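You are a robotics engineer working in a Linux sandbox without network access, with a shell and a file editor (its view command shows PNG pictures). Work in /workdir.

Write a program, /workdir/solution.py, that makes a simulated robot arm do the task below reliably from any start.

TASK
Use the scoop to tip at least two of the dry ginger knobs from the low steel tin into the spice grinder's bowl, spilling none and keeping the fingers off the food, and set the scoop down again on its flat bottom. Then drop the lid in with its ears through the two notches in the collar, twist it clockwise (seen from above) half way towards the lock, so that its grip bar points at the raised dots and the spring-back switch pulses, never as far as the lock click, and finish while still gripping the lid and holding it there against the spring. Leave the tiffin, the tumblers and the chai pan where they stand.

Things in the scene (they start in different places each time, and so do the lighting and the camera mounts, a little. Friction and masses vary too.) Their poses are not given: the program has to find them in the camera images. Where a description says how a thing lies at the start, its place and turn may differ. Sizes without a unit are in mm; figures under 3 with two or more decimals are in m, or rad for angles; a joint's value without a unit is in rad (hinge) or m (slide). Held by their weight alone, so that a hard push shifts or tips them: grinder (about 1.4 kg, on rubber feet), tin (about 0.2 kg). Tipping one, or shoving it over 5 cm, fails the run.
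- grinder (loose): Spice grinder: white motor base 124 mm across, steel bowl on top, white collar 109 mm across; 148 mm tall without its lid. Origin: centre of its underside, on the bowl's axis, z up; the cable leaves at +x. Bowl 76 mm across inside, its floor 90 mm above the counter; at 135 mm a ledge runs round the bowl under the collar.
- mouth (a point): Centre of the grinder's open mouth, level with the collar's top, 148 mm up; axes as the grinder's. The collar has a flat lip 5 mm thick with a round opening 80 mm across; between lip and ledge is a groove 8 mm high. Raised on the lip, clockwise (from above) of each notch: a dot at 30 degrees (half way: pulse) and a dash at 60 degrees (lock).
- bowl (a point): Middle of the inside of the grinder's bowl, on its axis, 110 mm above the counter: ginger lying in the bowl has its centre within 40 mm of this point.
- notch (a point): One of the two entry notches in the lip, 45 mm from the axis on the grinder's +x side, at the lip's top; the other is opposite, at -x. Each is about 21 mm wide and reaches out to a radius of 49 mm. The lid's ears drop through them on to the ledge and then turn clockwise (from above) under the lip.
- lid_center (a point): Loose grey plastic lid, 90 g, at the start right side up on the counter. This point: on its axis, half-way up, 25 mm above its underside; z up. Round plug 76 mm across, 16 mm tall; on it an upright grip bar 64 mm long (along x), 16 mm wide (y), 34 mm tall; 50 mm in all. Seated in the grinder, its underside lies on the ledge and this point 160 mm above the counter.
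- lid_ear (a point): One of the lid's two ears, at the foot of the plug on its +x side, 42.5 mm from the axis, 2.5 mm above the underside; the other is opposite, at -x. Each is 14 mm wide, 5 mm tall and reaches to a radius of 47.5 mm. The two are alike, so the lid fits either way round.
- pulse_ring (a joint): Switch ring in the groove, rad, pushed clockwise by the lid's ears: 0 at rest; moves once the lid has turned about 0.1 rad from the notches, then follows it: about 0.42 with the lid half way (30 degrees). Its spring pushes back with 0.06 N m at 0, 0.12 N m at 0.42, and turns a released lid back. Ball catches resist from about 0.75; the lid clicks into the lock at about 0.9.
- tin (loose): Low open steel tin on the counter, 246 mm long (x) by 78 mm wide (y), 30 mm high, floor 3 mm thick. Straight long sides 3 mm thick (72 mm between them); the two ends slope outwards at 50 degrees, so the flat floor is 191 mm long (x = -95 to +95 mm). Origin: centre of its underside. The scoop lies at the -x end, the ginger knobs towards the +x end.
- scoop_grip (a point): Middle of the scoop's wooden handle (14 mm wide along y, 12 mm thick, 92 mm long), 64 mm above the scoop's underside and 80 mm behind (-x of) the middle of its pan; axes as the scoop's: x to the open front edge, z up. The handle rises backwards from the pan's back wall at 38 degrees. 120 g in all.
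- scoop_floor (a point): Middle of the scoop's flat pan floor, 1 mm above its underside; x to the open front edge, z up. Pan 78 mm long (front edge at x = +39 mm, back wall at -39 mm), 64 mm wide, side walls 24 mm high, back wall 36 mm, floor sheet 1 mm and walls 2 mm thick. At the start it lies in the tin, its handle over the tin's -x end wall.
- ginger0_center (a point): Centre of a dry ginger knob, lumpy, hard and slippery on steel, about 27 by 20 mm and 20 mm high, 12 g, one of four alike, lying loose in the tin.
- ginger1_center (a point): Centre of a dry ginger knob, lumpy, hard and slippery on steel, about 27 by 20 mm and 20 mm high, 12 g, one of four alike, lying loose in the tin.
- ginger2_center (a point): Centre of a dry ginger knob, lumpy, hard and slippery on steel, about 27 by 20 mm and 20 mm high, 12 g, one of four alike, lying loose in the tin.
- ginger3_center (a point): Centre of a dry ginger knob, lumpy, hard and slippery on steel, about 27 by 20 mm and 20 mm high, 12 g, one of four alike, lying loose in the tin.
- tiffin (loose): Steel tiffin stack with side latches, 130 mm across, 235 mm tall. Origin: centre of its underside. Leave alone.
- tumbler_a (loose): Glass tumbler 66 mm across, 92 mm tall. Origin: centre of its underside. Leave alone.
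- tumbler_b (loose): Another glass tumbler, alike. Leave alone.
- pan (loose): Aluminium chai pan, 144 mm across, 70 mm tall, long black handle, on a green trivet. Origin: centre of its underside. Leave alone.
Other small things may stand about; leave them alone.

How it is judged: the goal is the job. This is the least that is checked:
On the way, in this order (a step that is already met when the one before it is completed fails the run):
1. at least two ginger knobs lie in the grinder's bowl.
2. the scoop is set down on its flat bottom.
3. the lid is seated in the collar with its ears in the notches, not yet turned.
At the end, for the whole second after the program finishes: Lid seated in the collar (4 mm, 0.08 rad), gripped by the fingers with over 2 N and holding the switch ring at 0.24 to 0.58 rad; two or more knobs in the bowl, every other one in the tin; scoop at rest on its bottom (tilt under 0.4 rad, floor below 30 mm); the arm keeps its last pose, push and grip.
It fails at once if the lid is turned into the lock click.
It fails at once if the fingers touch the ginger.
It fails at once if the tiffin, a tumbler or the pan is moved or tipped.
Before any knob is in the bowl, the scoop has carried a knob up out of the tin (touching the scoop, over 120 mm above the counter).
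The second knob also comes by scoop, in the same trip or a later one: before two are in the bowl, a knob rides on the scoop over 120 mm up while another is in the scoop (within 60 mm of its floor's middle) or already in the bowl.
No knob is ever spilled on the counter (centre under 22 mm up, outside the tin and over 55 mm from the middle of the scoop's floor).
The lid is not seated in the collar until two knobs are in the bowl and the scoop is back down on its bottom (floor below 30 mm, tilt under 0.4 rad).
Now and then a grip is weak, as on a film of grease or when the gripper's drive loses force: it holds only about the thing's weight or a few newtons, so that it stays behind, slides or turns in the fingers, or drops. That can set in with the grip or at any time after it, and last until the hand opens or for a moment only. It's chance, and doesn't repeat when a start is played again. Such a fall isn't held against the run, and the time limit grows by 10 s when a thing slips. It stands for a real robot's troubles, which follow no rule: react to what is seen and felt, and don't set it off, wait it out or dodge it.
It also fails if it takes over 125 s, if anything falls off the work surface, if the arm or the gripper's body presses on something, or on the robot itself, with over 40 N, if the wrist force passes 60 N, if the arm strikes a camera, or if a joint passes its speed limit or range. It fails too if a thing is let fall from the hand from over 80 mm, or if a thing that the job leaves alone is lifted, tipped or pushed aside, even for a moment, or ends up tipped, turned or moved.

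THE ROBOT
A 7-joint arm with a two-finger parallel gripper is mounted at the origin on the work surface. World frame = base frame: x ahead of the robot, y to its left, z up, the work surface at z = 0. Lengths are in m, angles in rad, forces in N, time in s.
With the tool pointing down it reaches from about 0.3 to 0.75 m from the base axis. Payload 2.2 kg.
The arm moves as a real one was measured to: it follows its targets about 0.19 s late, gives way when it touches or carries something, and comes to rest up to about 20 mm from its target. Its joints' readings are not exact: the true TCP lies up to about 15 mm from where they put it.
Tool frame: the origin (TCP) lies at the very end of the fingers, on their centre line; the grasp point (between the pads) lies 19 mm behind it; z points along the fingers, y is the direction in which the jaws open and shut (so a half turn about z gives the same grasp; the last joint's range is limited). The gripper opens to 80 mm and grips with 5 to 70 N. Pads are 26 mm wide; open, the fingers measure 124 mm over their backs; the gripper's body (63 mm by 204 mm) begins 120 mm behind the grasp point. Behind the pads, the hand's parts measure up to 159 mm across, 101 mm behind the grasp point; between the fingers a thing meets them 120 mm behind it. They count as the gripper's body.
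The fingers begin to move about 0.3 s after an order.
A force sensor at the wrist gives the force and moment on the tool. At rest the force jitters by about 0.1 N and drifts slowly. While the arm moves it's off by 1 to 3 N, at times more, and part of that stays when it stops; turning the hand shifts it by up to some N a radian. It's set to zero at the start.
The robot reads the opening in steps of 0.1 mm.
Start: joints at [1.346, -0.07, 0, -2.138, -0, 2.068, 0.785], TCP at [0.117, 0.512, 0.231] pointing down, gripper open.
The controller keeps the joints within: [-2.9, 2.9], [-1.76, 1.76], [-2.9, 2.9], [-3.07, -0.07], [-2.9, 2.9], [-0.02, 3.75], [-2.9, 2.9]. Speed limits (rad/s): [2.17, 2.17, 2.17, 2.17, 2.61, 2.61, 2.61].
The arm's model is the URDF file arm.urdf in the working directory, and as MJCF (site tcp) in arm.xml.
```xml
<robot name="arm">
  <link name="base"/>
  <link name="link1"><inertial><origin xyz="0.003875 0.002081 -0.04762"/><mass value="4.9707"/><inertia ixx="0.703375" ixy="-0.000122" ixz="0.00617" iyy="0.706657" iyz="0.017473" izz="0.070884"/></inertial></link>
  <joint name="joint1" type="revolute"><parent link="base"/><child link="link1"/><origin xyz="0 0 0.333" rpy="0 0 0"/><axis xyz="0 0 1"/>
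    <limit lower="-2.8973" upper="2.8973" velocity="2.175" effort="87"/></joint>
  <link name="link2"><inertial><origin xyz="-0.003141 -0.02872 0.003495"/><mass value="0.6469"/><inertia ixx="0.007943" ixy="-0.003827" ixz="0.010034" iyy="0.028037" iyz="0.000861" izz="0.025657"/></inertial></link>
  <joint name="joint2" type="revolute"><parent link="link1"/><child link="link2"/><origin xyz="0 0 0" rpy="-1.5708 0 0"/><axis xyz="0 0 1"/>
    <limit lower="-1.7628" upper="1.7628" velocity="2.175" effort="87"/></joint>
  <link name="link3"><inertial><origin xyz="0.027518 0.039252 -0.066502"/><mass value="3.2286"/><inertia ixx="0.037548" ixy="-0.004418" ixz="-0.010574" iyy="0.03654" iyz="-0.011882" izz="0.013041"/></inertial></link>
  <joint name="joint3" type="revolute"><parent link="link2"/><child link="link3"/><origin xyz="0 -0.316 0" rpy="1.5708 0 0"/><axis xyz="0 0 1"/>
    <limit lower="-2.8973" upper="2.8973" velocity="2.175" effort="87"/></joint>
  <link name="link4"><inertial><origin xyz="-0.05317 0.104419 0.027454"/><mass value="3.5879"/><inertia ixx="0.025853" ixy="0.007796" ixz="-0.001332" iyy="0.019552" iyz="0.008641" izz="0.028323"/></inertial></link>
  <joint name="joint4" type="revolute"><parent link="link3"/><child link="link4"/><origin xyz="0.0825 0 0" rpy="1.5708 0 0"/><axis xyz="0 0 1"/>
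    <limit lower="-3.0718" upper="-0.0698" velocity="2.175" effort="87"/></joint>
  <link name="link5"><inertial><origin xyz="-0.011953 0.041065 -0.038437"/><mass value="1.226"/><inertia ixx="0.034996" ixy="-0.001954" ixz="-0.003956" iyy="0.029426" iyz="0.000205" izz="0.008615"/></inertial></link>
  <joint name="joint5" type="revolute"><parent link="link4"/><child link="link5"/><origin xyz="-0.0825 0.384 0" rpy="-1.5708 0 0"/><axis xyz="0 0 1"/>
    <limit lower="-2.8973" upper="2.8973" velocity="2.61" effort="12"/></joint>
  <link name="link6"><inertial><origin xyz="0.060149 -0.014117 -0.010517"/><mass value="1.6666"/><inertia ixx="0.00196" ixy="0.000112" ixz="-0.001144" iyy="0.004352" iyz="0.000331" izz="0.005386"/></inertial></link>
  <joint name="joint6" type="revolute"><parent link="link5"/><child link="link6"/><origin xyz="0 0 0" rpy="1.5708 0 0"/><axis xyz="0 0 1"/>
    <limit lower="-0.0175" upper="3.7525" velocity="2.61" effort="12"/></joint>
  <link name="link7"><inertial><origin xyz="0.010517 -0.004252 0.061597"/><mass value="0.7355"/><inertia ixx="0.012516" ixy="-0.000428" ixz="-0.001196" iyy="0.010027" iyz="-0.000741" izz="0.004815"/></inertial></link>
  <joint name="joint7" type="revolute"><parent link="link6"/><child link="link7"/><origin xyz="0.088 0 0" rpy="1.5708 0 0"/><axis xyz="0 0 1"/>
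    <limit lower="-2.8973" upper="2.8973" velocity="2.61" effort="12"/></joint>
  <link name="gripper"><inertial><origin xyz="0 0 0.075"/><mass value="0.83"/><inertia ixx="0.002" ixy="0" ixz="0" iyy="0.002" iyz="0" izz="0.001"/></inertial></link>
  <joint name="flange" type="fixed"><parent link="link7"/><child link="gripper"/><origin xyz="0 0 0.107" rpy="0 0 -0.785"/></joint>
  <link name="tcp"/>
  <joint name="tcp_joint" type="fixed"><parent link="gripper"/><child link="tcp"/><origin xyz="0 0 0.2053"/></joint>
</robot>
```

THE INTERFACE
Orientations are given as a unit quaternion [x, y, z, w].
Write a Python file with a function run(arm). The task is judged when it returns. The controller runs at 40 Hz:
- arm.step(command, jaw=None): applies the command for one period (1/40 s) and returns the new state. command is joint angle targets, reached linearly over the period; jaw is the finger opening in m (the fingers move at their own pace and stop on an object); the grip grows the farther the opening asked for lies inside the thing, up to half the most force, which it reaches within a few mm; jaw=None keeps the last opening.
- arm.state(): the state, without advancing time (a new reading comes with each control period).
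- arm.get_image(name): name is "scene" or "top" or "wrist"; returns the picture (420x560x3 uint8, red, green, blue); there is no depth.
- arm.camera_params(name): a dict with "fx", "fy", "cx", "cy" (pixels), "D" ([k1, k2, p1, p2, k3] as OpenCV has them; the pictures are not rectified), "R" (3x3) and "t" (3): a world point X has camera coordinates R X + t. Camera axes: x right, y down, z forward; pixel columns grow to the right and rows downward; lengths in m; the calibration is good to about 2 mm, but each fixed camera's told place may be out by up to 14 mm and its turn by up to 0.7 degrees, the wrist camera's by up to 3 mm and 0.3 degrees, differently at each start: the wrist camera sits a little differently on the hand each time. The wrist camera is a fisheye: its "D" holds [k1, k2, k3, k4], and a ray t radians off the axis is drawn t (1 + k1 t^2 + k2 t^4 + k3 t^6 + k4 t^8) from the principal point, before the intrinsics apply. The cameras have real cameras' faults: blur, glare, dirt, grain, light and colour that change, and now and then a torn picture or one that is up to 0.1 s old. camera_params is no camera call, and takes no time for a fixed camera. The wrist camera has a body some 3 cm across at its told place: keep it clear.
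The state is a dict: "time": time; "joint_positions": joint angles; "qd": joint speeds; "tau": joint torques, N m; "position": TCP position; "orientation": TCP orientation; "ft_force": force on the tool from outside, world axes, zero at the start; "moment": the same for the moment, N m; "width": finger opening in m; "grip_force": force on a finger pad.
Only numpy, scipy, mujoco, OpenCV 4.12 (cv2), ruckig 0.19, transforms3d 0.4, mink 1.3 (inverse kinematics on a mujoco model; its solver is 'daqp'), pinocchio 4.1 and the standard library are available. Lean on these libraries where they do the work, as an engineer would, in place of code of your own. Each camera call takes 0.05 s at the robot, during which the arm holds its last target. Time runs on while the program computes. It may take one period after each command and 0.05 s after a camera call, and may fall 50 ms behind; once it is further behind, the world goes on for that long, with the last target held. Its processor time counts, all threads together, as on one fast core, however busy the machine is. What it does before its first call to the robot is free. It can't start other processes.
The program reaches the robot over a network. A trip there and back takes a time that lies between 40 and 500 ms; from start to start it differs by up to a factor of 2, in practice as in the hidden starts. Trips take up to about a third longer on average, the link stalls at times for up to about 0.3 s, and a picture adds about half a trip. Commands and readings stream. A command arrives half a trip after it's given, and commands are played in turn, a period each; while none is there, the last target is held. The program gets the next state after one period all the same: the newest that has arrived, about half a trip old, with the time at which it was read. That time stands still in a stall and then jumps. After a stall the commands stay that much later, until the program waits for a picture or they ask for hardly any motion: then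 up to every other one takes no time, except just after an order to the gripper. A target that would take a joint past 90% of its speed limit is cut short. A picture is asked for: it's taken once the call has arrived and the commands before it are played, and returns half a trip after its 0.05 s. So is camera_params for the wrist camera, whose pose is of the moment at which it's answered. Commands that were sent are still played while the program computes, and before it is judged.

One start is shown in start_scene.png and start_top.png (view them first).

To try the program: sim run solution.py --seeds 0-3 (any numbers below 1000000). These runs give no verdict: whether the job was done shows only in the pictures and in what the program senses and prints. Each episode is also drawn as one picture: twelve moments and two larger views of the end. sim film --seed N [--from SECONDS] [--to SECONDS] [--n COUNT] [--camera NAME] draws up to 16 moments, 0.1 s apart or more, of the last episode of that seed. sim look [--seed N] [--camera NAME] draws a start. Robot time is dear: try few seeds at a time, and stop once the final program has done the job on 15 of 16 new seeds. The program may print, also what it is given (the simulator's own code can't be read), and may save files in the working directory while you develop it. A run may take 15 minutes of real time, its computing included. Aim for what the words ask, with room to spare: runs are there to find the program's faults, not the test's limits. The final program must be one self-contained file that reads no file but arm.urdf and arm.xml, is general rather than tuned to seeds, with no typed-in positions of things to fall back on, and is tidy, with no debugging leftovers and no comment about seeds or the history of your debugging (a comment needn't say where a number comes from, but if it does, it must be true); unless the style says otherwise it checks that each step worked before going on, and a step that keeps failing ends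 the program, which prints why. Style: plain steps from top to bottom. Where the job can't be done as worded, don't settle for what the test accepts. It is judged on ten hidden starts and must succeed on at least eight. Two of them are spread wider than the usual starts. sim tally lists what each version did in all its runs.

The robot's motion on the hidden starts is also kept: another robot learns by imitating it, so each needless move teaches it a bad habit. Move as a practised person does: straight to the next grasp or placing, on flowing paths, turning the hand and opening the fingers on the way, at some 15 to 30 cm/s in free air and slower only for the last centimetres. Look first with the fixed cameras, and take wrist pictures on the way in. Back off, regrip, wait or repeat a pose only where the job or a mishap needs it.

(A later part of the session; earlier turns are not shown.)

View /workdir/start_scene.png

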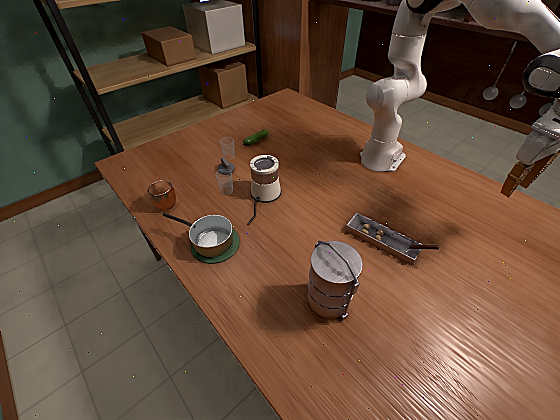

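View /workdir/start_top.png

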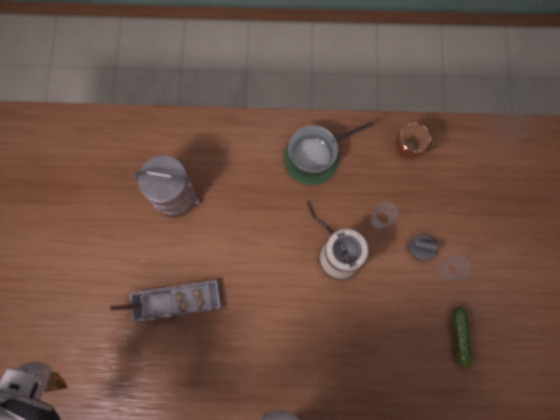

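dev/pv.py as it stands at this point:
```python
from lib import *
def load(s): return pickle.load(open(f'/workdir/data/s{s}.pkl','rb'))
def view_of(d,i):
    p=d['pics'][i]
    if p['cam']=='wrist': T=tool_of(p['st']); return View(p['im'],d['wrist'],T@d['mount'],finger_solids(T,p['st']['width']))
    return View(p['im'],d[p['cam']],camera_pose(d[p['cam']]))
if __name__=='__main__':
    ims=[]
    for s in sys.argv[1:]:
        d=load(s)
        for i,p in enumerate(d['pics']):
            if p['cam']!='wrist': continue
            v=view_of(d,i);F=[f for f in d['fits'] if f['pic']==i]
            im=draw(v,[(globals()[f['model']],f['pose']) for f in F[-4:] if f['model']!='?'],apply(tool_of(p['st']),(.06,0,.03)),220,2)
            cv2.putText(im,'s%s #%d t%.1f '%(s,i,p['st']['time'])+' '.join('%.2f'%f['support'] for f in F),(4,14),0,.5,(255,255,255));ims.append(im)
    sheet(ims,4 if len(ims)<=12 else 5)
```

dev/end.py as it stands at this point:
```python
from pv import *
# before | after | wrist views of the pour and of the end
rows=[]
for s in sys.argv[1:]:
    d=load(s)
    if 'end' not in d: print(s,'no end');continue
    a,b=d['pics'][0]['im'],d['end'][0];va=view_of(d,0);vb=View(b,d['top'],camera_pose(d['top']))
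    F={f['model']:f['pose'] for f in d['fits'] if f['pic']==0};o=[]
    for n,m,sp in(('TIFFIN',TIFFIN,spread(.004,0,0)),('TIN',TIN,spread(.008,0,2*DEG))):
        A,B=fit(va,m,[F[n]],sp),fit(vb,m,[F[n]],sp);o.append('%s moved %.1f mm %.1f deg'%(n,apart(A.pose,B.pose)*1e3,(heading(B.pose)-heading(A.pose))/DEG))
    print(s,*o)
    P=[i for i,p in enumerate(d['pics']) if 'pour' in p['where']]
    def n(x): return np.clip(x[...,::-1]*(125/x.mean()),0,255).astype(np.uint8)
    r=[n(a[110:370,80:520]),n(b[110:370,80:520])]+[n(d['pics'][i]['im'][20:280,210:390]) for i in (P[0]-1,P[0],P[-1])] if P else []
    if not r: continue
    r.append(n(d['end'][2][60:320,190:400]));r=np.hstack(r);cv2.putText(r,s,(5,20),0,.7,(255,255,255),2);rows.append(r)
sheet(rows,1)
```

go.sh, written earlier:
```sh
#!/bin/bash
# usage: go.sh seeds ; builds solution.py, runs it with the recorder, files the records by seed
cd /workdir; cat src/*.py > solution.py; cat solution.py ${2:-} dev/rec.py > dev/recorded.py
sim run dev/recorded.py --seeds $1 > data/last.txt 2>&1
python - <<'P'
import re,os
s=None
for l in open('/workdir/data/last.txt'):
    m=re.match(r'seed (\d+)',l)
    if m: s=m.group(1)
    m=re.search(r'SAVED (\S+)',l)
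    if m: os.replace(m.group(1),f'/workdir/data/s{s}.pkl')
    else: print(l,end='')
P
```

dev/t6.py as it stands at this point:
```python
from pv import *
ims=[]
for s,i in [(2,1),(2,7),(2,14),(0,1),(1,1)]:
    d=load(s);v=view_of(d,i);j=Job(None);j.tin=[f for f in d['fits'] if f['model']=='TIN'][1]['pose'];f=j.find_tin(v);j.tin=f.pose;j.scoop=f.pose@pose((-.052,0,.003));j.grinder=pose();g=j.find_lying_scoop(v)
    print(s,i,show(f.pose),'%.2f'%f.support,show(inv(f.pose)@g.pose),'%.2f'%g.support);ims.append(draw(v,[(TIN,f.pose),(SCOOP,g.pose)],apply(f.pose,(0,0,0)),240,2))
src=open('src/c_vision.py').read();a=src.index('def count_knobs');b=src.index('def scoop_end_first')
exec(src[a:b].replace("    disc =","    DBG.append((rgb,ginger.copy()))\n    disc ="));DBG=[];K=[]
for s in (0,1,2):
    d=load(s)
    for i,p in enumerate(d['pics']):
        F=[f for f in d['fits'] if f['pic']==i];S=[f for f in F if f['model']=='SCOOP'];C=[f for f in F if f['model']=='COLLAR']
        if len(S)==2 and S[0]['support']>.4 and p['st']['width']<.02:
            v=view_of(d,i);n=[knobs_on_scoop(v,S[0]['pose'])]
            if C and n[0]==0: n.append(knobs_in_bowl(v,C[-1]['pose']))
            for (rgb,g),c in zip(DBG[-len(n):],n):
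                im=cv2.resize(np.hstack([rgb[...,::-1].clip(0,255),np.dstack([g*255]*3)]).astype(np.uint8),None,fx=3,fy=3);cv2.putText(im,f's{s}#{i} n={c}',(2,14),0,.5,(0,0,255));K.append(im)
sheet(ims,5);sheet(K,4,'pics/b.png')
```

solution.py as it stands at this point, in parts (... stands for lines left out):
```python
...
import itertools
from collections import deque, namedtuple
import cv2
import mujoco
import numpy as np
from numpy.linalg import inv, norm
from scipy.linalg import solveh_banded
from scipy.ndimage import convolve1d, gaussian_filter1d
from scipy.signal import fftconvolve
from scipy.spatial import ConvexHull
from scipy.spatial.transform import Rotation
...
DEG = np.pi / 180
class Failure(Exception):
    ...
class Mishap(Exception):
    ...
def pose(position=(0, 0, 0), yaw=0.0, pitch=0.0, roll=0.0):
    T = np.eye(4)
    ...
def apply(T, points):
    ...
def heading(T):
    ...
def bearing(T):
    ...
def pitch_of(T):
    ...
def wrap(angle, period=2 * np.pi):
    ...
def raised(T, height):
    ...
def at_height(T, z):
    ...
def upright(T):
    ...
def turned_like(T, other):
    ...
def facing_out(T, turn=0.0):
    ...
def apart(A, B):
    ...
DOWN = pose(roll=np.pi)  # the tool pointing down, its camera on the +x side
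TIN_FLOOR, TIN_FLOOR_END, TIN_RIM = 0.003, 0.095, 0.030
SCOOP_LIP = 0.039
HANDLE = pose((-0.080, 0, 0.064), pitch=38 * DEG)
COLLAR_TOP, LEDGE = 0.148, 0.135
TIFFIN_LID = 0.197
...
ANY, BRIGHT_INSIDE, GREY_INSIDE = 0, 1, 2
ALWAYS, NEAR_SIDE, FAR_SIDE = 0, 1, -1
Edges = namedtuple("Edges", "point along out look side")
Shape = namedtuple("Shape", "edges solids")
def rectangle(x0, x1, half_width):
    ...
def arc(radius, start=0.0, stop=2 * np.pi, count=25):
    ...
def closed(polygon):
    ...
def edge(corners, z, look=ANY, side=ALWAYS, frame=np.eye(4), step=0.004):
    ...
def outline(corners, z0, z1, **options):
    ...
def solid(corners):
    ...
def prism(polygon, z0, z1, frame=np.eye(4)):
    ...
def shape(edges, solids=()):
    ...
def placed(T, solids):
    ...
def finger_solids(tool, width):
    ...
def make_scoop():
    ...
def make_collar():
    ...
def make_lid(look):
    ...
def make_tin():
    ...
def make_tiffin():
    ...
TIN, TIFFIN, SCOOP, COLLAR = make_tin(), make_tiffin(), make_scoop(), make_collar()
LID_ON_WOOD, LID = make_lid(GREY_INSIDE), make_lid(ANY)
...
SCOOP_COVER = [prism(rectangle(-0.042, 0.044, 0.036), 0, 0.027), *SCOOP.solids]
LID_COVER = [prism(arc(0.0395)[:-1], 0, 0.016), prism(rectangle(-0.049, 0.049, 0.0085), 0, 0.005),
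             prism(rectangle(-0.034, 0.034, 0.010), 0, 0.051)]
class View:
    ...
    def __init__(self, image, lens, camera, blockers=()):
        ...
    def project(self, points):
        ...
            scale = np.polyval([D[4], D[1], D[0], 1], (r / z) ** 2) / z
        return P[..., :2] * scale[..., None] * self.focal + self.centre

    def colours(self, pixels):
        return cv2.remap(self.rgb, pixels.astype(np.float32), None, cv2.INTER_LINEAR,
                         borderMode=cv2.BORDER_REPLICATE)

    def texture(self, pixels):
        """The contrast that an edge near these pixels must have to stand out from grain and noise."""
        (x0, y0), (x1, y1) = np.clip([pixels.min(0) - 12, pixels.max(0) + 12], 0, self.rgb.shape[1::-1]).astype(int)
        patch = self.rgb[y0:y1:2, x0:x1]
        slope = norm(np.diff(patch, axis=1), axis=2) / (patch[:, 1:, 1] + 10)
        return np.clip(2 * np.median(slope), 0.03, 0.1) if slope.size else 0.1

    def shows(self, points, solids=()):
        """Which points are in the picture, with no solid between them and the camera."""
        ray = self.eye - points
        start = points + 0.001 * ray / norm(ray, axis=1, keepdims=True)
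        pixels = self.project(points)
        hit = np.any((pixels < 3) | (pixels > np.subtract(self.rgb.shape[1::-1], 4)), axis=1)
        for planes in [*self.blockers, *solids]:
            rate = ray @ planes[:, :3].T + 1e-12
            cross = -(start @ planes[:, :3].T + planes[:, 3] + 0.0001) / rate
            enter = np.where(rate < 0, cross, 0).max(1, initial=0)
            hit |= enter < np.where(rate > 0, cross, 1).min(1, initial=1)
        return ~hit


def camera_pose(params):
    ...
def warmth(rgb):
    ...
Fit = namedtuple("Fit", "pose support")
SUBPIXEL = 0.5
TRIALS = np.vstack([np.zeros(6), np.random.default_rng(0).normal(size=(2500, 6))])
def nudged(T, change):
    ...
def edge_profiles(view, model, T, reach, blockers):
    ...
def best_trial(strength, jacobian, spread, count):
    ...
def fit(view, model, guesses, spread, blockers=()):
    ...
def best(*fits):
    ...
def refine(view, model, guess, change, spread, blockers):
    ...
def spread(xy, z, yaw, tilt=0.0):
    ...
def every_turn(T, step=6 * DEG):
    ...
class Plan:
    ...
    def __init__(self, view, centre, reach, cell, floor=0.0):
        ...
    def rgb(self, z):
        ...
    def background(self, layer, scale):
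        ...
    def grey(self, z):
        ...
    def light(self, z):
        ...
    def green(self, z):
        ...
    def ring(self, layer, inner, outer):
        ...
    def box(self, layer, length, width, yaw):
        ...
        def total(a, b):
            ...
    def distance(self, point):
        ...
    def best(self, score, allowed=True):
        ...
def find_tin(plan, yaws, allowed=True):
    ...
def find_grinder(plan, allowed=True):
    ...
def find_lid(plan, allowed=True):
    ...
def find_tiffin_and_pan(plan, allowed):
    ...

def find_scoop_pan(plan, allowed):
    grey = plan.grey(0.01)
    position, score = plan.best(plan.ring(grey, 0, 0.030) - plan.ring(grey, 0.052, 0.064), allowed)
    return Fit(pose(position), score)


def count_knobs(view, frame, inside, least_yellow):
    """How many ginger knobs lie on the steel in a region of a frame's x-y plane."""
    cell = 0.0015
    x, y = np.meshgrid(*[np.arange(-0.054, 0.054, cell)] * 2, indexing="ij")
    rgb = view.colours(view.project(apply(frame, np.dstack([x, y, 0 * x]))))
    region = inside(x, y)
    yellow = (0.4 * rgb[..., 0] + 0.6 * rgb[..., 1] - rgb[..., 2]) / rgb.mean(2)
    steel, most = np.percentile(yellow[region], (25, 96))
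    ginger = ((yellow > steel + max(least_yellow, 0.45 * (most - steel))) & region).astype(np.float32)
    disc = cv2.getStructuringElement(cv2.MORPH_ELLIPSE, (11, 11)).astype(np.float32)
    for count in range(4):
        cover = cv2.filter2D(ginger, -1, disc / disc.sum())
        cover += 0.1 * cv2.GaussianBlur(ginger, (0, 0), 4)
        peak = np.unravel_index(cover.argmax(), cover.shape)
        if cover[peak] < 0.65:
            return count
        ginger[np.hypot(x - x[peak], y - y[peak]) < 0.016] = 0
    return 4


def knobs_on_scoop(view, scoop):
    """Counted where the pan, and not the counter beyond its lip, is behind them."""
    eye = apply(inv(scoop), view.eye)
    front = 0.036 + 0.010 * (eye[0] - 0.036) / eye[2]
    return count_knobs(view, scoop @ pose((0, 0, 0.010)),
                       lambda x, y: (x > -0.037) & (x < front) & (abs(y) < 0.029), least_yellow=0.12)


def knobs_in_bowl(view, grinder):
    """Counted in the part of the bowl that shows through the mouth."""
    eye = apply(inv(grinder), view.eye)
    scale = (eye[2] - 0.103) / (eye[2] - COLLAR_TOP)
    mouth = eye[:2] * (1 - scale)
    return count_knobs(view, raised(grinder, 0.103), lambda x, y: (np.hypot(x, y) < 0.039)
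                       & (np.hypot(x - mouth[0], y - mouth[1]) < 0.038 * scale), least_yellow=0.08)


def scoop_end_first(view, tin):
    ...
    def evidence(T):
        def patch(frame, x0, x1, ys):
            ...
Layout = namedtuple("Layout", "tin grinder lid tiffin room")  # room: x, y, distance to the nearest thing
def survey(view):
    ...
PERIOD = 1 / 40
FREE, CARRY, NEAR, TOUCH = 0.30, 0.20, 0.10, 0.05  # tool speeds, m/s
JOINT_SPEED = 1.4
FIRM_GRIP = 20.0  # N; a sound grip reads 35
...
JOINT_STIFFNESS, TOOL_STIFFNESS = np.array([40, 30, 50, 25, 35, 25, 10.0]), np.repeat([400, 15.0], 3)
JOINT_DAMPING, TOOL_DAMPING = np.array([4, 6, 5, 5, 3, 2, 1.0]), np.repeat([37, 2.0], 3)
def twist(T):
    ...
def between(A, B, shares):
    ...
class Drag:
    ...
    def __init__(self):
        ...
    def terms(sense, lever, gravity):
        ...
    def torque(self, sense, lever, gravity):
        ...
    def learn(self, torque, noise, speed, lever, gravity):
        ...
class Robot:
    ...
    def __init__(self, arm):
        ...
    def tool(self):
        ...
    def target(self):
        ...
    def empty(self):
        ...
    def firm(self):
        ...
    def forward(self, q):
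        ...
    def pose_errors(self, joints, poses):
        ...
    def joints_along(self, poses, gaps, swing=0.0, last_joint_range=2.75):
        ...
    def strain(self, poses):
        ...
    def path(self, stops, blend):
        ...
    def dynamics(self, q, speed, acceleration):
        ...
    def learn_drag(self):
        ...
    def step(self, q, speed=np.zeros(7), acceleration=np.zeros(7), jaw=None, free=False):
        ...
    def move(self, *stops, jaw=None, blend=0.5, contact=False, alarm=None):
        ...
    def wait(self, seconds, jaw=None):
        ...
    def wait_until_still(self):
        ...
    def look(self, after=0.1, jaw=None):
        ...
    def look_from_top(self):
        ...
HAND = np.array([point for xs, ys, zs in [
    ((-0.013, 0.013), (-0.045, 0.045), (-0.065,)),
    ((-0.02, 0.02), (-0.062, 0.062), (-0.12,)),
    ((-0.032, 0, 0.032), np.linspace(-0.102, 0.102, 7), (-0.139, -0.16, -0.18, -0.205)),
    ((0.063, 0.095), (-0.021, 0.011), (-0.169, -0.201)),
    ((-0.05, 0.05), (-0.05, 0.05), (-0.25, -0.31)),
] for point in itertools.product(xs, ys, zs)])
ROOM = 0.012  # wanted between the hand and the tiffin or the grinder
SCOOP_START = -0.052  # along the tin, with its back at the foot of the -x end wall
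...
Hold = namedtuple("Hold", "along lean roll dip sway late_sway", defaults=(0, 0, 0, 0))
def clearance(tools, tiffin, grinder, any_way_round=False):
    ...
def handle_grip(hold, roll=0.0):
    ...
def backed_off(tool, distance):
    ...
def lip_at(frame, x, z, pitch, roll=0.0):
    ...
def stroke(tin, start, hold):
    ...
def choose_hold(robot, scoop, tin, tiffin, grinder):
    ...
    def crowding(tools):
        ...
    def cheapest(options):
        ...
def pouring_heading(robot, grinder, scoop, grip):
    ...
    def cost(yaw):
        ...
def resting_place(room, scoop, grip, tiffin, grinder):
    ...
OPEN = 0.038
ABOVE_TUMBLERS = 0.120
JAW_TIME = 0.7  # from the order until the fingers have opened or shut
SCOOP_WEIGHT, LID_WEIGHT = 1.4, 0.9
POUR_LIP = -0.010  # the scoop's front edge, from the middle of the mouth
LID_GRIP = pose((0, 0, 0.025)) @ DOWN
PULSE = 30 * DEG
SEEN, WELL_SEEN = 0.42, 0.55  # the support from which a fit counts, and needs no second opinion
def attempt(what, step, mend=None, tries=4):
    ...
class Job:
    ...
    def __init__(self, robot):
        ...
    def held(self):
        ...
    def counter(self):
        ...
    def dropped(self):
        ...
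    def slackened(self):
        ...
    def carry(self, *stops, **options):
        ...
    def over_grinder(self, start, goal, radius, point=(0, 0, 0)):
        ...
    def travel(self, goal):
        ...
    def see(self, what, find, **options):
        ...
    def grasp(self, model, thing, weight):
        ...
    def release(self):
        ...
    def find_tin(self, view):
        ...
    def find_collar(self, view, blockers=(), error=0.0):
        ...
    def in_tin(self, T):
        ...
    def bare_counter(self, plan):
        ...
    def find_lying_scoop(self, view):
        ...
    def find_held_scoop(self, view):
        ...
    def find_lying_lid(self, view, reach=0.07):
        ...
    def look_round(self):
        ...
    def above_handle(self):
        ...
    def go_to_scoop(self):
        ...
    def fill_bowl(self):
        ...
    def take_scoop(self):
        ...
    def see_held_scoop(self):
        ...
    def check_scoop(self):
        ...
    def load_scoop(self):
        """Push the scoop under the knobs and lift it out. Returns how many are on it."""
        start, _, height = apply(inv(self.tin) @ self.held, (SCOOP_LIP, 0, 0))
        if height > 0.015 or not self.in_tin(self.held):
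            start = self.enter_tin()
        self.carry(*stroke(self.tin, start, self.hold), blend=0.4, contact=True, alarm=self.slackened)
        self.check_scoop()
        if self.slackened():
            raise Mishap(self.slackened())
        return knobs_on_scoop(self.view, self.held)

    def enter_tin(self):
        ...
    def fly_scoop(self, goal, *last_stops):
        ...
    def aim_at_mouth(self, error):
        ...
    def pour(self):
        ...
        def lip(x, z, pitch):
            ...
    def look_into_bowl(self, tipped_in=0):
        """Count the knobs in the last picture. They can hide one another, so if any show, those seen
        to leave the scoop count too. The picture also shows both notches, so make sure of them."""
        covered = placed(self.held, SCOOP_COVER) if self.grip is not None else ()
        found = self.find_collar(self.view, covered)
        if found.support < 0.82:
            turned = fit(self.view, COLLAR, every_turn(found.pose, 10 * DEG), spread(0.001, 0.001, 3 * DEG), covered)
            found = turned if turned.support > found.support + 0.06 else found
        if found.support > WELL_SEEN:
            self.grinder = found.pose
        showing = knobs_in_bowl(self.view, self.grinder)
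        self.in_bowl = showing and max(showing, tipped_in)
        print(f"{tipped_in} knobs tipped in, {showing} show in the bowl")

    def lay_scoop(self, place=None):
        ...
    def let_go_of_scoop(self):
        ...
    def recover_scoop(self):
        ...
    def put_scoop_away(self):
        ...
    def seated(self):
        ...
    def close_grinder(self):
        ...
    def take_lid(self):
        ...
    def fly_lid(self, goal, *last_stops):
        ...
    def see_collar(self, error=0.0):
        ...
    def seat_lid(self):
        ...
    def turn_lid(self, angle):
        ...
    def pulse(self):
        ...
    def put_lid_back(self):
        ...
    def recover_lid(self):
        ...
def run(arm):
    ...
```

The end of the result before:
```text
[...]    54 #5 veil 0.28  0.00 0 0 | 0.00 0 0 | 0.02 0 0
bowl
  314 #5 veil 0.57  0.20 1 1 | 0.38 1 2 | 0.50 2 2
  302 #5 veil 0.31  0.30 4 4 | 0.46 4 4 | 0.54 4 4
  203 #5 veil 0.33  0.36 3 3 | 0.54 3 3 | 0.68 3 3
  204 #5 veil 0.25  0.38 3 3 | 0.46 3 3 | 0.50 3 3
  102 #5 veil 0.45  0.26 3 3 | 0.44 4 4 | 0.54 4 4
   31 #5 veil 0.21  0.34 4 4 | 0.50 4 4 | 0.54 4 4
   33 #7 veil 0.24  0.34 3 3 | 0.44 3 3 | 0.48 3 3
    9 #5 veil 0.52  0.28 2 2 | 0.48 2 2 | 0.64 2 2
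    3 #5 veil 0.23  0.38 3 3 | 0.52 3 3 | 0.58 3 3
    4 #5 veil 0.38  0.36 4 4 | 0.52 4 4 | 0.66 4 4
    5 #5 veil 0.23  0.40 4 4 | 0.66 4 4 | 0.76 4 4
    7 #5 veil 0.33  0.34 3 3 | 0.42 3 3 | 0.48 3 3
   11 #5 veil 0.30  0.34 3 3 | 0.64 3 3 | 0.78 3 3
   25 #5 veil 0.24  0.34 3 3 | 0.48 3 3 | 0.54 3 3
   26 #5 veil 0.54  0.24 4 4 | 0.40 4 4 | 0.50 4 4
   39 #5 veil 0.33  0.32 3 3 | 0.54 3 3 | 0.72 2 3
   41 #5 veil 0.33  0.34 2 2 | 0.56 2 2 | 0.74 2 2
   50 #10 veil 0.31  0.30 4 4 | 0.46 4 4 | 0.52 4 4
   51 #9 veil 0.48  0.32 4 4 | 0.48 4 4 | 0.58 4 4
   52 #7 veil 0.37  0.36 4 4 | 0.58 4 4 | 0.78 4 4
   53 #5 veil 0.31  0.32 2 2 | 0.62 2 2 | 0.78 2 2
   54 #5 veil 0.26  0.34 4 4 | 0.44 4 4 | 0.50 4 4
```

```bash
cd /workdir && python - <<'E'
def sub(f,a,b):
    s=open(f).read(); assert s.count(a)==1,(f,a); open(f,'w').write(s.replace(a,b))
def cut(f,a,b,new):
    s=open(f).read(); i=s.index(a); j=s.index(b,i); open(f,'w').write(s[:i]+new+s[j:])
f='src/c_vision.py'
cut(f,'    def texture(','    def shows(','''    def patch(self, pixels, margin):
        size = self.rgb.shape[1::-1]
        (x0, y0), (x1, y1) = np.clip([pixels.min(0) - margin, pixels.max(0) + margin], 0, size).astype(int)
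        return self.rgb[y0:y1, x0:x1]

    def texture(self, pixels):
        """The contrast that an edge near these pixels must have to stand out from grain and noise."""
        patch = self.patch(pixels, 12)[::2]
        slope = norm(np.diff(patch, axis=1), axis=2) / (patch[:, 1:, 1] + 10)
        return np.clip(2 * np.median(slope), 0.03, 0.1) if slope.size else 0.1

    def veil(self, frame):
        """The grey that glare lays over the picture round a place, and its share of the brightness there."""
        patch = self.patch(self.project(apply(frame, np.c_[rectangle(-0.054, 0.054, 0.054), np.zeros(4)])), 30)
        darkest = np.percentile(patch.min(2), 1) if patch.size else 0.0
        return darkest, darkest and darkest / np.median(patch)

''')
sub(f,"def count_knobs(view, frame, inside, least_yellow):","def count_knobs(view, frame, inside):")
cut(f,"    yellow = (0.4","    disc = ",'''    chroma, level = rgb @ (0.4, 0.6, -1), rgb.mean(2)
    veil = 0.9 * view.veil(frame)[0]
    yellow = (chroma - veil * np.percentile((chroma / level)[region], 25)) / np.maximum(level - veil, 8)
    steel, most = np.percentile(yellow[region], (25, 96))
    ginger = ((yellow > steel + max(0.16, 0.45 * (most - steel))) & region).astype(np.float32)
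''')
sub(f,'''    return count_knobs(view, scoop @ pose((0, 0, 0.010)),
                       lambda x, y: (x > -0.037) & (x < front) & (abs(y) < 0.029), least_yellow=0.15)''','''    return count_knobs(view, scoop @ pose((0, 0, 0.010)), lambda x, y: (x > -0.037) & (x < front) & (abs(y) < 0.029))''')
sub(f,", least_yellow=0.08)",")")
f='src/f_job.py'
sub(f,'''"""Push the scoop under the knobs and lift it out. Returns how many are on it."""''','''"""Push the scoop under the knobs and lift it out. Returns whether it is worth taking to the
        bowl: knobs show on it, or the glare is such that they may be missed."""''')
sub(f,"        return knobs_on_scoop(self.view, self.held)\n","        return knobs_on_scoop(self.view, self.held) > 0 or self.view.veil(self.held)[1] > 0.5\n")
E
cat src/*.py > solution.py; awk 'length>120' solution.py; python - <<'E'
import sys;sys.path.insert(0,'/workdir/dev')
from pv import *
for s in (306,314,302,203,204,102,31,9,3,4,5,7,11,25,26,39,41,50,51,52,53,54):
    d=load(s);P=[4,7] if s==306 else [i for i,p in enumerate(d['pics']) if 'pour' in p['where']]
    F=lambda i,m='SCOOP':max((f for f in d['fits'] if f['pic']==i and f['model']==m),key=lambda f:f['support'])['pose']
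    print(s,[knobs_on_scoop(view_of(d,i),F(i)) for i in (P[0]-1,P[0],P[1])],s!=306 and knobs_in_bowl(view_of(d,P[1]),F(P[1],'COLLAR')),'%.2f'%view_of(d,P[0]-1).veil(F(P[0]-1))[1],end=' | ')
E
echo; dev/go.sh 306,314 | grep -v drawn
```

```text
306 [3, 4, 0] False 0.59 | 314 [2, 1, 0] 2 0.59 | 302 [4, 4, 0] 4 0.25 | 203 [3, 3, 0] 3 0.42 | 204 [4, 4, 0] 3 0.35 | 102 [3, 3, 0] 4 0.51 | 31 [4, 4, 0] 4 0.32 | 9 [2, 2, 0] 2 0.49 | 3 [3, 3, 0] 3 0.28 | 4 [4, 4, 0] 4 0.37 | 5 [4, 4, 0] 4 0.33 | 7 [3, 3, 0] 3 0.38 | 11 [4, 4, 0] 3 0.35 | 25 [3, 3, 0] 3 0.33 | 26 [4, 4, 0] 4 0.58 | 39 [4, 4, 0] 2 0.40 | 41 [2, 2, 0] 2 0.36 | 50 [3, 4, 0] 4 0.33 | 51 [4, 4, 0] 4 0.41 | 52 [4, 4, 0] 4 0.45 | 53 [2, 2, 0] 2 0.48 | 54 [3, 3, 0] 4 0.29 | 
seed 306: ran (34.3 s, 0.64 s of it while the program computed)
  peaks (forces smoothed over 0.04 s; joint_speed as a share of its limit): {'wrist_N': 5.98, 'joint_speed': 0.55}
  printed:
    1 knobs tipped in, 3 show in the bowl
    lid turned 30 degrees against 0.13 N m
    end grip 35 mz 0.09
    hold [20 44  0  0  0  0] weak []
seed 314: ran (34.43 s, 0.73 s of it while the program computed)
  peaks (forces smoothed over 0.04 s; joint_speed as a share of its limit): {'wrist_N': 6.12, 'joint_speed': 0.54}
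  printed:
    0 knobs tipped in, 3 show in the bowl
    lid turned 29 degrees against 0.18 N m
    end grip 35 mz 0.15
    hold [20 44  4  0  0  0] weak [5.9, 6.2]
2 run
```

```bash
cd /workdir && python dev/end.py 306 314; cp pics/a.png pics/c.png; python dev/pv.py 306 314
```

View /workdir/pics/c.png

View /workdir/pics/a.png

```text
306 TIFFIN moved 0.1 mm -0.0 deg TIN moved 0.4 mm -0.4 deg
314 TIFFIN moved 0.1 mm -0.0 deg TIN moved 2.3 mm -0.0 deg
```

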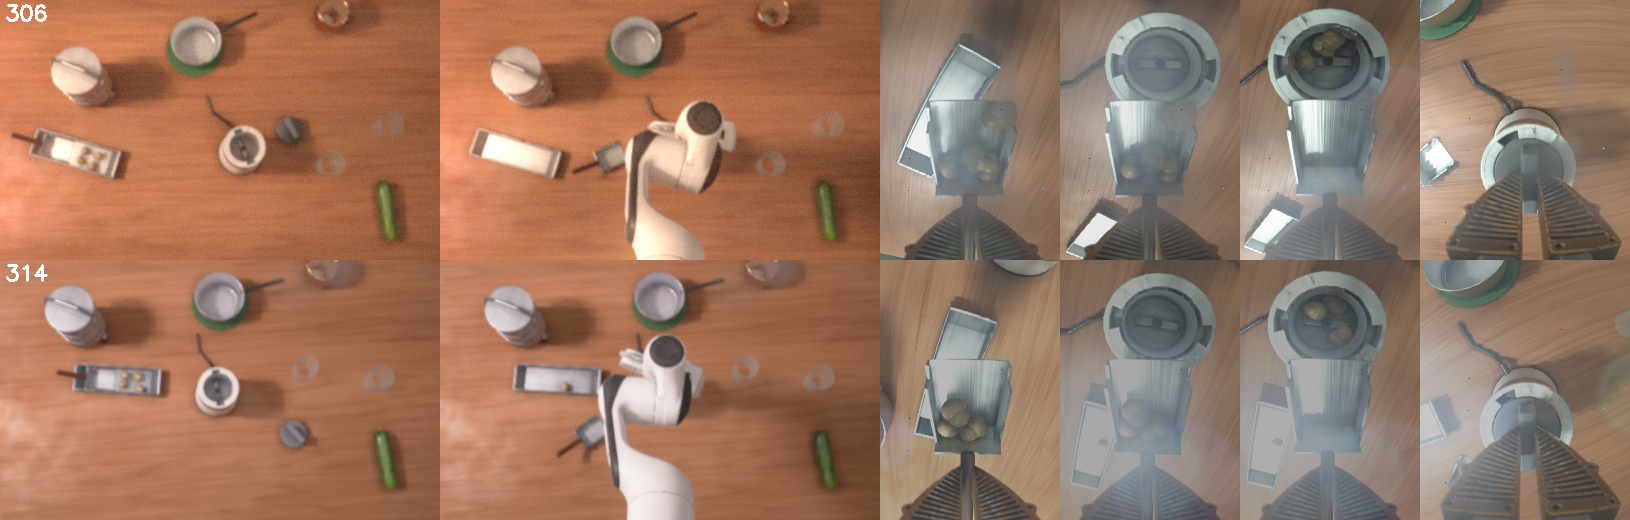

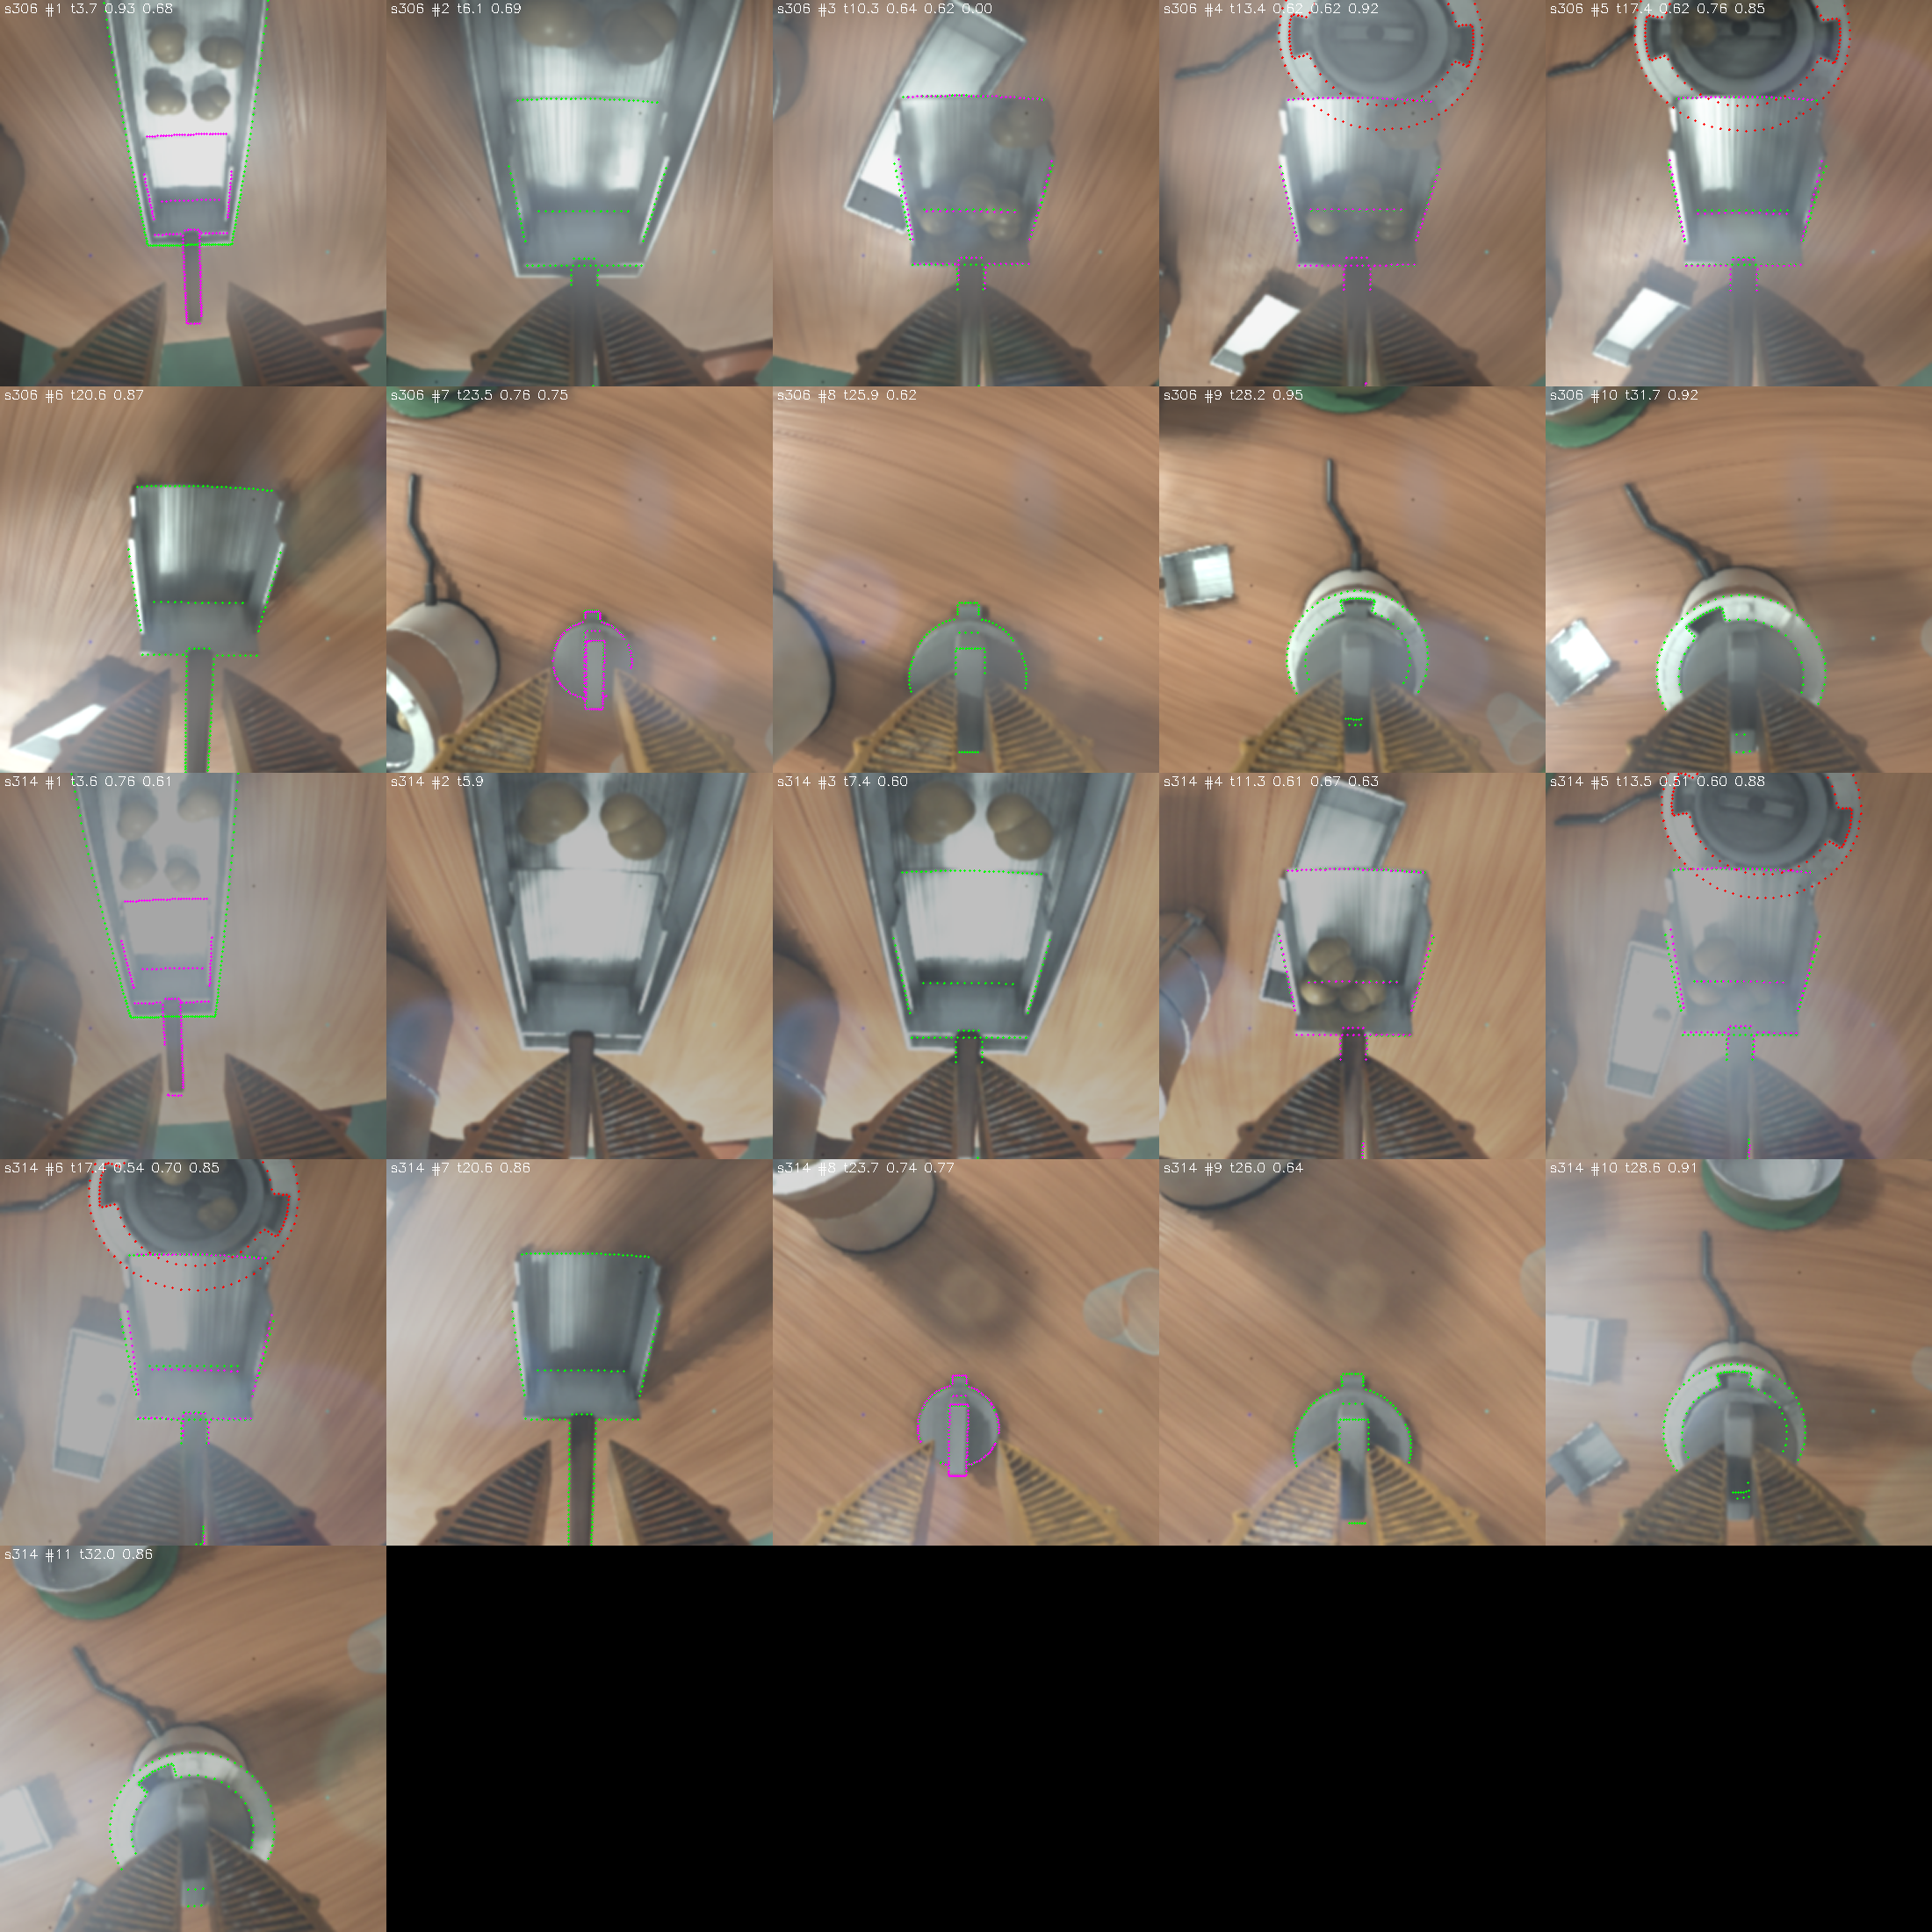

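```bash
cd /workdir && sed -i 's|print(f"{tipped_in} knobs tipped in, {showing} show in the bowl")|print(f"knobs seen to leave the scoop: {tipped_in}; seen in the bowl: {showing}")|' src/f_job.py && cat src/*.py > solution.py && sed -n 1,175p src/f_job.py && sed -n '/def pour/,/def lay_scoop/p' src/f_job.py; tail -c 200 src/c_vision.py | cat -A | tail -4; grep -n -i "seed\|debug\|open(" solution.py
```

```text
# ---------------------------------------------------------------- the job

OPEN = 0.038
ABOVE_TUMBLERS = 0.120
JAW_TIME = 0.7  # from the order until the fingers have opened or shut
SCOOP_WEIGHT, LID_WEIGHT = 1.4, 0.9
POUR_LIP = -0.010  # the scoop's front edge, from the middle of the mouth
LID_GRIP = pose((0, 0, 0.025)) @ DOWN
PULSE = 30 * DEG
SEEN, WELL_SEEN = 0.42, 0.55  # the support from which a fit counts, and needs no second opinion


def attempt(what, step, mend=None, tries=4):
    """Do a step, mending things and starting it again after a mishap."""
    for number in range(1, tries + 1):
        try:
            if number > 1 and mend:
                mend()
            return step()
        except Mishap as mishap:
            print(f"{what}, try {number}: {mishap}")
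    raise Failure(f"{what} went wrong {tries} times")


class Job:
    """What is known of the scene, in the frame of the arm's own readings, and the steps."""

    def __init__(self, robot):
        self.robot = robot
        self.tin = self.scoop = self.grinder = self.lid = self.tiffin = self.room = None
        self.lid_place = None  # where the lid last lay on the counter
        self.view = None  # the last wrist picture
        self.hold = None  # how the scoop is to be held
        self.grip = None  # the tool's pose in the frame of what it holds
        self.in_bowl = 0  # None from tipping until they are counted

    # ---- moving, gripping and looking

    @property
    def held(self):
        return self.robot.tool @ inv(self.grip)

    @property
    def counter(self):
        return self.tin[2, 3]

    def dropped(self):
        return self.robot.empty and "it slipped out of the fingers"

    def slackened(self):
        return not self.robot.firm and "the grip went weak"

    def carry(self, *stops, **options):
        """Move what is held through the stops."""
        self.robot.move(*((T @ self.grip, speed) for T, speed in stops), **{"alarm": self.dropped, **options})

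    def over_grinder(self, start, goal, radius, point=(0, 0, 0)):
        """Tool stops between two poses that lift a point of the tool's frame over the
        grinder wherever it would pass within the radius of its axis."""
        top = self.grinder[2, 3] + COLLAR_TOP + 0.028
        way = between(start, goal, np.linspace(0, 1, 21))
        near = [T for T in way if norm(apply(T, point)[:2] - self.grinder[:2, 3]) < radius]
        return [(raised(T, top - apply(T, point)[2]), FREE) for T in near[:1] + near[1:][-1:]
                if apply(T, point)[2] < top]

    def travel(self, goal):
        """With an open hand, up off whatever it let go of and on to a pose."""
        here, stops = self.robot.target, []
        if apart(here, goal) > 0.08:
            up = backed_off(here, 0.085)
            up = at_height(up, max(up[2, 3], self.counter + ABOVE_TUMBLERS))
            stops = [(up, FREE), *self.over_grinder(up, goal, 0.12)]
        self.robot.move(*stops, (goal, FREE), jaw=OPEN, blend=0.6)

    def see(self, what, find, **options):
        """The pose that find() makes out in a wrist picture; a poor picture is taken again."""
        for _ in range(3):
            self.view = self.robot.look(**options)
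            found = find(self.view)
            if found.support > SEEN:
                return found.pose
            options = {}
        raise Mishap(f"{what} can't be made out")

    def grasp(self, model, thing, weight):
        """Shut the fingers on a thing, anew if the grip is weak, and see how it sits in them."""
        robot = self.robot
        for _ in range(3):
            view = robot.look(JAW_TIME, jaw=0.0)
            if robot.firm:
                break
            missed = robot.empty
            self.release()
            if missed:
                raise Mishap("the fingers closed on nothing")
        else:
            raise Mishap("the fingers get no firm hold")
        taken = inv(thing) @ robot.tool
        self.grip = pose((taken[0, 3], 0, taken[2, 3]), pitch=pitch_of(taken)) @ DOWN
        robot.payload = weight
        found = fit(view, model, [self.held], [0.0015, 0.002, 0.001, 0, 0, 0.5 * DEG])
        if found.support > SEEN:
            ahead = (inv(self.held) @ found.pose)[0, 3]  # lengthwise, this picture is no better than the last
            self.grip = inv(found.pose @ pose((-ahead / 2, 0, 0))) @ robot.tool
        else:
            shifted = [self.held @ pose((x, 0, 0)) for x in np.arange(-0.016, 0.017, 0.004)]
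            found = fit(view, model, shifted, [0.002, 0.002, 0.002, 0, 0, 0.5 * DEG])
            if found.support > SEEN:
                self.grip = inv(found.pose) @ robot.tool

    def release(self):
        self.robot.payload, self.grip = 0.0, None
        self.robot.wait(JAW_TIME - 0.15, OPEN)

    # ---- finding things in wrist pictures

    def find_tin(self, view):
        """The tin, up to a few centimetres from where it is thought to be."""
        plan = Plan(view, self.tin[:3, 3], 0.2, 0.003, self.counter)
        yaws = heading(self.tin) + np.array([-4, -2, 0, 2, 4]) * DEG
        rough = find_tin(plan, yaws, plan.distance(self.tin[:3, 3]) < 0.065).pose
        guesses = [rough @ pose((x, 0, z)) for x in np.arange(-0.024, 0.025, 0.008) for z in (-0.008, 0.008)]
        return fit(view, TIN, guesses, spread(0.004, 0.007, DEG, 0.3 * DEG))

    def find_collar(self, view, blockers=(), error=0.0):
        return fit(view, COLLAR, round_about(self.grinder, error), spread(0.004, 0.005, 2 * DEG, 0.2 * DEG), blockers)

    def in_tin(self, T):
        return np.all(abs(apply(inv(self.tin), T[:3, 3])[:2]) < (0.11, 0.03))

    def bare_counter(self, plan):
        """The places in a plan that the tin and the grinder leave free."""
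        x, y, _ = apply(inv(self.tin), np.dstack([plan.x, plan.y, 0 * plan.x])).transpose(2, 0, 1)
        return ((abs(x) > 0.15) | (abs(y) > 0.065)) & (plan.distance(self.grinder[:3, 3]) > 0.09)

    def find_lying_scoop(self, view):
        """Flat where it was left, else anywhere along the tin, else on the counter near by."""
        found = fit(view, SCOOP, [self.scoop], [0.004, 0.002, 0.0015, 0, 0, DEG])
        if found.support > WELL_SEEN:
            return found
        along_tin = [self.tin @ pose((x, 0, TIN_FLOOR)) for x in np.arange(-0.055, 0.06, 0.008)]
        plan = Plan(view, self.scoop[:3, 3], 0.24, 0.004, self.counter)
        pan = find_scoop_pan(plan, self.bare_counter(plan)).pose
        on_counter = [pan @ pose(yaw=yaw) for yaw in np.arange(0, 360, 8) * DEG]
        elsewhere = best(fit(view, SCOOP, along_tin, [0.004, 0.002, 0.002, 0, 2 * DEG, DEG]),
                         fit(view, SCOOP, on_counter, spread(0.005, 0.003, 3 * DEG)))
        return elsewhere if elsewhere.support > max(found.support + 0.05, 0.5) else found

    def find_held_scoop(self, view):
        """Where it was gripped, else turned about the fingertips or slid along them."""
        found = fit(view, SCOOP, [self.held], [0.0015, 0.001, 0.0015, 0, 0.7 * DEG, 0.5 * DEG])
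        if found.support > WELL_SEEN + 0.1:
            return found
        pivot = self.robot.tool @ pose((0, 0, -0.01))
        guesses = [pivot @ pose(slide, pitch=-pitch * DEG) @ inv(pivot) @ self.held
                   for pitch in range(-15, 80, 5) for slide in [(0, 0, 0), (0.010, 0, 0.008)]]
        slipped = fit(view, SCOOP, guesses, [0.003, 0.001, 0.004, 0, 2.5 * DEG, 0.5 * DEG])
        return slipped if slipped.support > found.support + 0.12 else found

    def find_lying_lid(self, view, reach=0.07):
        """Right side up within reach of where it is thought to be: on the counter or in the collar."""
        plan = Plan(view, self.lid[:3, 3], reach + 0.07, 0.003 + reach / 200, self.counter)
        allowed = self.bare_counter(plan) & (plan.distance(self.lid[:3, 3]) < reach)
        found = Fit(self.lid, 0.0)
        if apart(self.lid, self.grinder) < reach and not knobs_in_bowl(view, self.grinder):
            guesses = [T for z in (LEDGE, COLLAR_TOP) for T in every_turn(raised(self.grinder, z))]
            found = fit(view, LID, guesses, spread(0.004, 0.003, 3 * DEG, 3 * DEG))
        for _ in range(3):
            if found.support > WELL_SEEN or not allowed.any():
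                break
            rough = find_lid(plan, allowed).pose
            allowed &= plan.distance(rough[:3, 3]) > 0.05
            first = fit(view, LID_ON_WOOD, every_turn(rough), spread(0.003, 0.005, 3 * DEG))
            beside = fit(view, LID_ON_WOOD, round_about(at_height(first.pose, self.counter), 0.016),
                         spread(0.003, 0.005, 3 * DEG))  # its shadow can pass for a part of it
    def pour(self):
        """Carry the scoop, nose up, to the mouth, tip it over its lip, and draw it back
        until the camera looks past it into the bowl."""
        def lip(x, z, pitch):
            return lip_at(pose(apply(self.grinder, (0, 0, COLLAR_TOP)), yaw), x, z, pitch)

        self.aim_at_mouth(0.008)
        yaw = pouring_heading(self.robot, self.grinder, self.held, self.grip)
        self.carry((lip(-0.018, 0.044, -20 * DEG), CARRY), blend=0.7)
        for _ in range(3):
            self.check_scoop()
            if self.aim_at_mouth(0.016):
                break
        else:
            raise Mishap("the grinder's mouth can't be made out")
        expected, self.in_bowl = self.in_bowl + knobs_on_scoop(self.view, self.held), None
        for steepness in (38 * DEG, 52 * DEG):
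            self.carry((lip(POUR_LIP, 0.013, -6 * DEG), NEAR), (lip(POUR_LIP, 0.005, 8 * DEG), NEAR),
                       (lip(POUR_LIP, 0, steepness - 4 * DEG), 0.06), (lip(POUR_LIP, 0, steepness), 0.018),
                       (lip(POUR_LIP - 0.008, 0.022, steepness - 8 * DEG), CARRY),
                       (lip(-0.060 + 0.046 * self.hold.lean, 0.038, 26 * DEG - self.hold.lean), CARRY))
            turned = self.see_held_scoop() > 15 * DEG
            left = knobs_on_scoop(self.view, self.held, lip_margin=0.012)
            if turned or not left:
                break
        self.look_into_bowl(0 if turned else expected - left)

    def look_into_bowl(self, tipped_in=0):
        """Count the knobs in the last picture. They can hide one another, so if any show, those seen to leave
        the scoop count too, less one for doubt. The picture also shows both notches, so make sure of them."""
        covered = placed(self.held, SCOOP_COVER) if self.grip is not None else ()
        found = self.find_collar(self.view, covered)
        if found.support < 0.82:
            turned = fit(self.view, COLLAR, every_turn(found.pose, 10 * DEG), spread(0.001, 0.001, 3 * DEG), covered)
            found = turned if turned.support > found.support + 0.06 else found
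        if found.support > WELL_SEEN:
            self.grinder = found.pose
        showing = knobs_in_bowl(self.view, self.grinder)
        self.in_bowl = showing and max(showing, tipped_in - 1)
        print(f"knobs seen to leave the scoop: {tipped_in}; seen in the bowl: {showing}")

    def lay_scoop(self, place=None):
                  fit(view, TIFFIN, every_turn(pose(tiffin), 10 * DEG), spread(0.005, 0, 4 * DEG)).pose,$
                  np.dstack([plan.x, plan.y, room]))$
$
$
```

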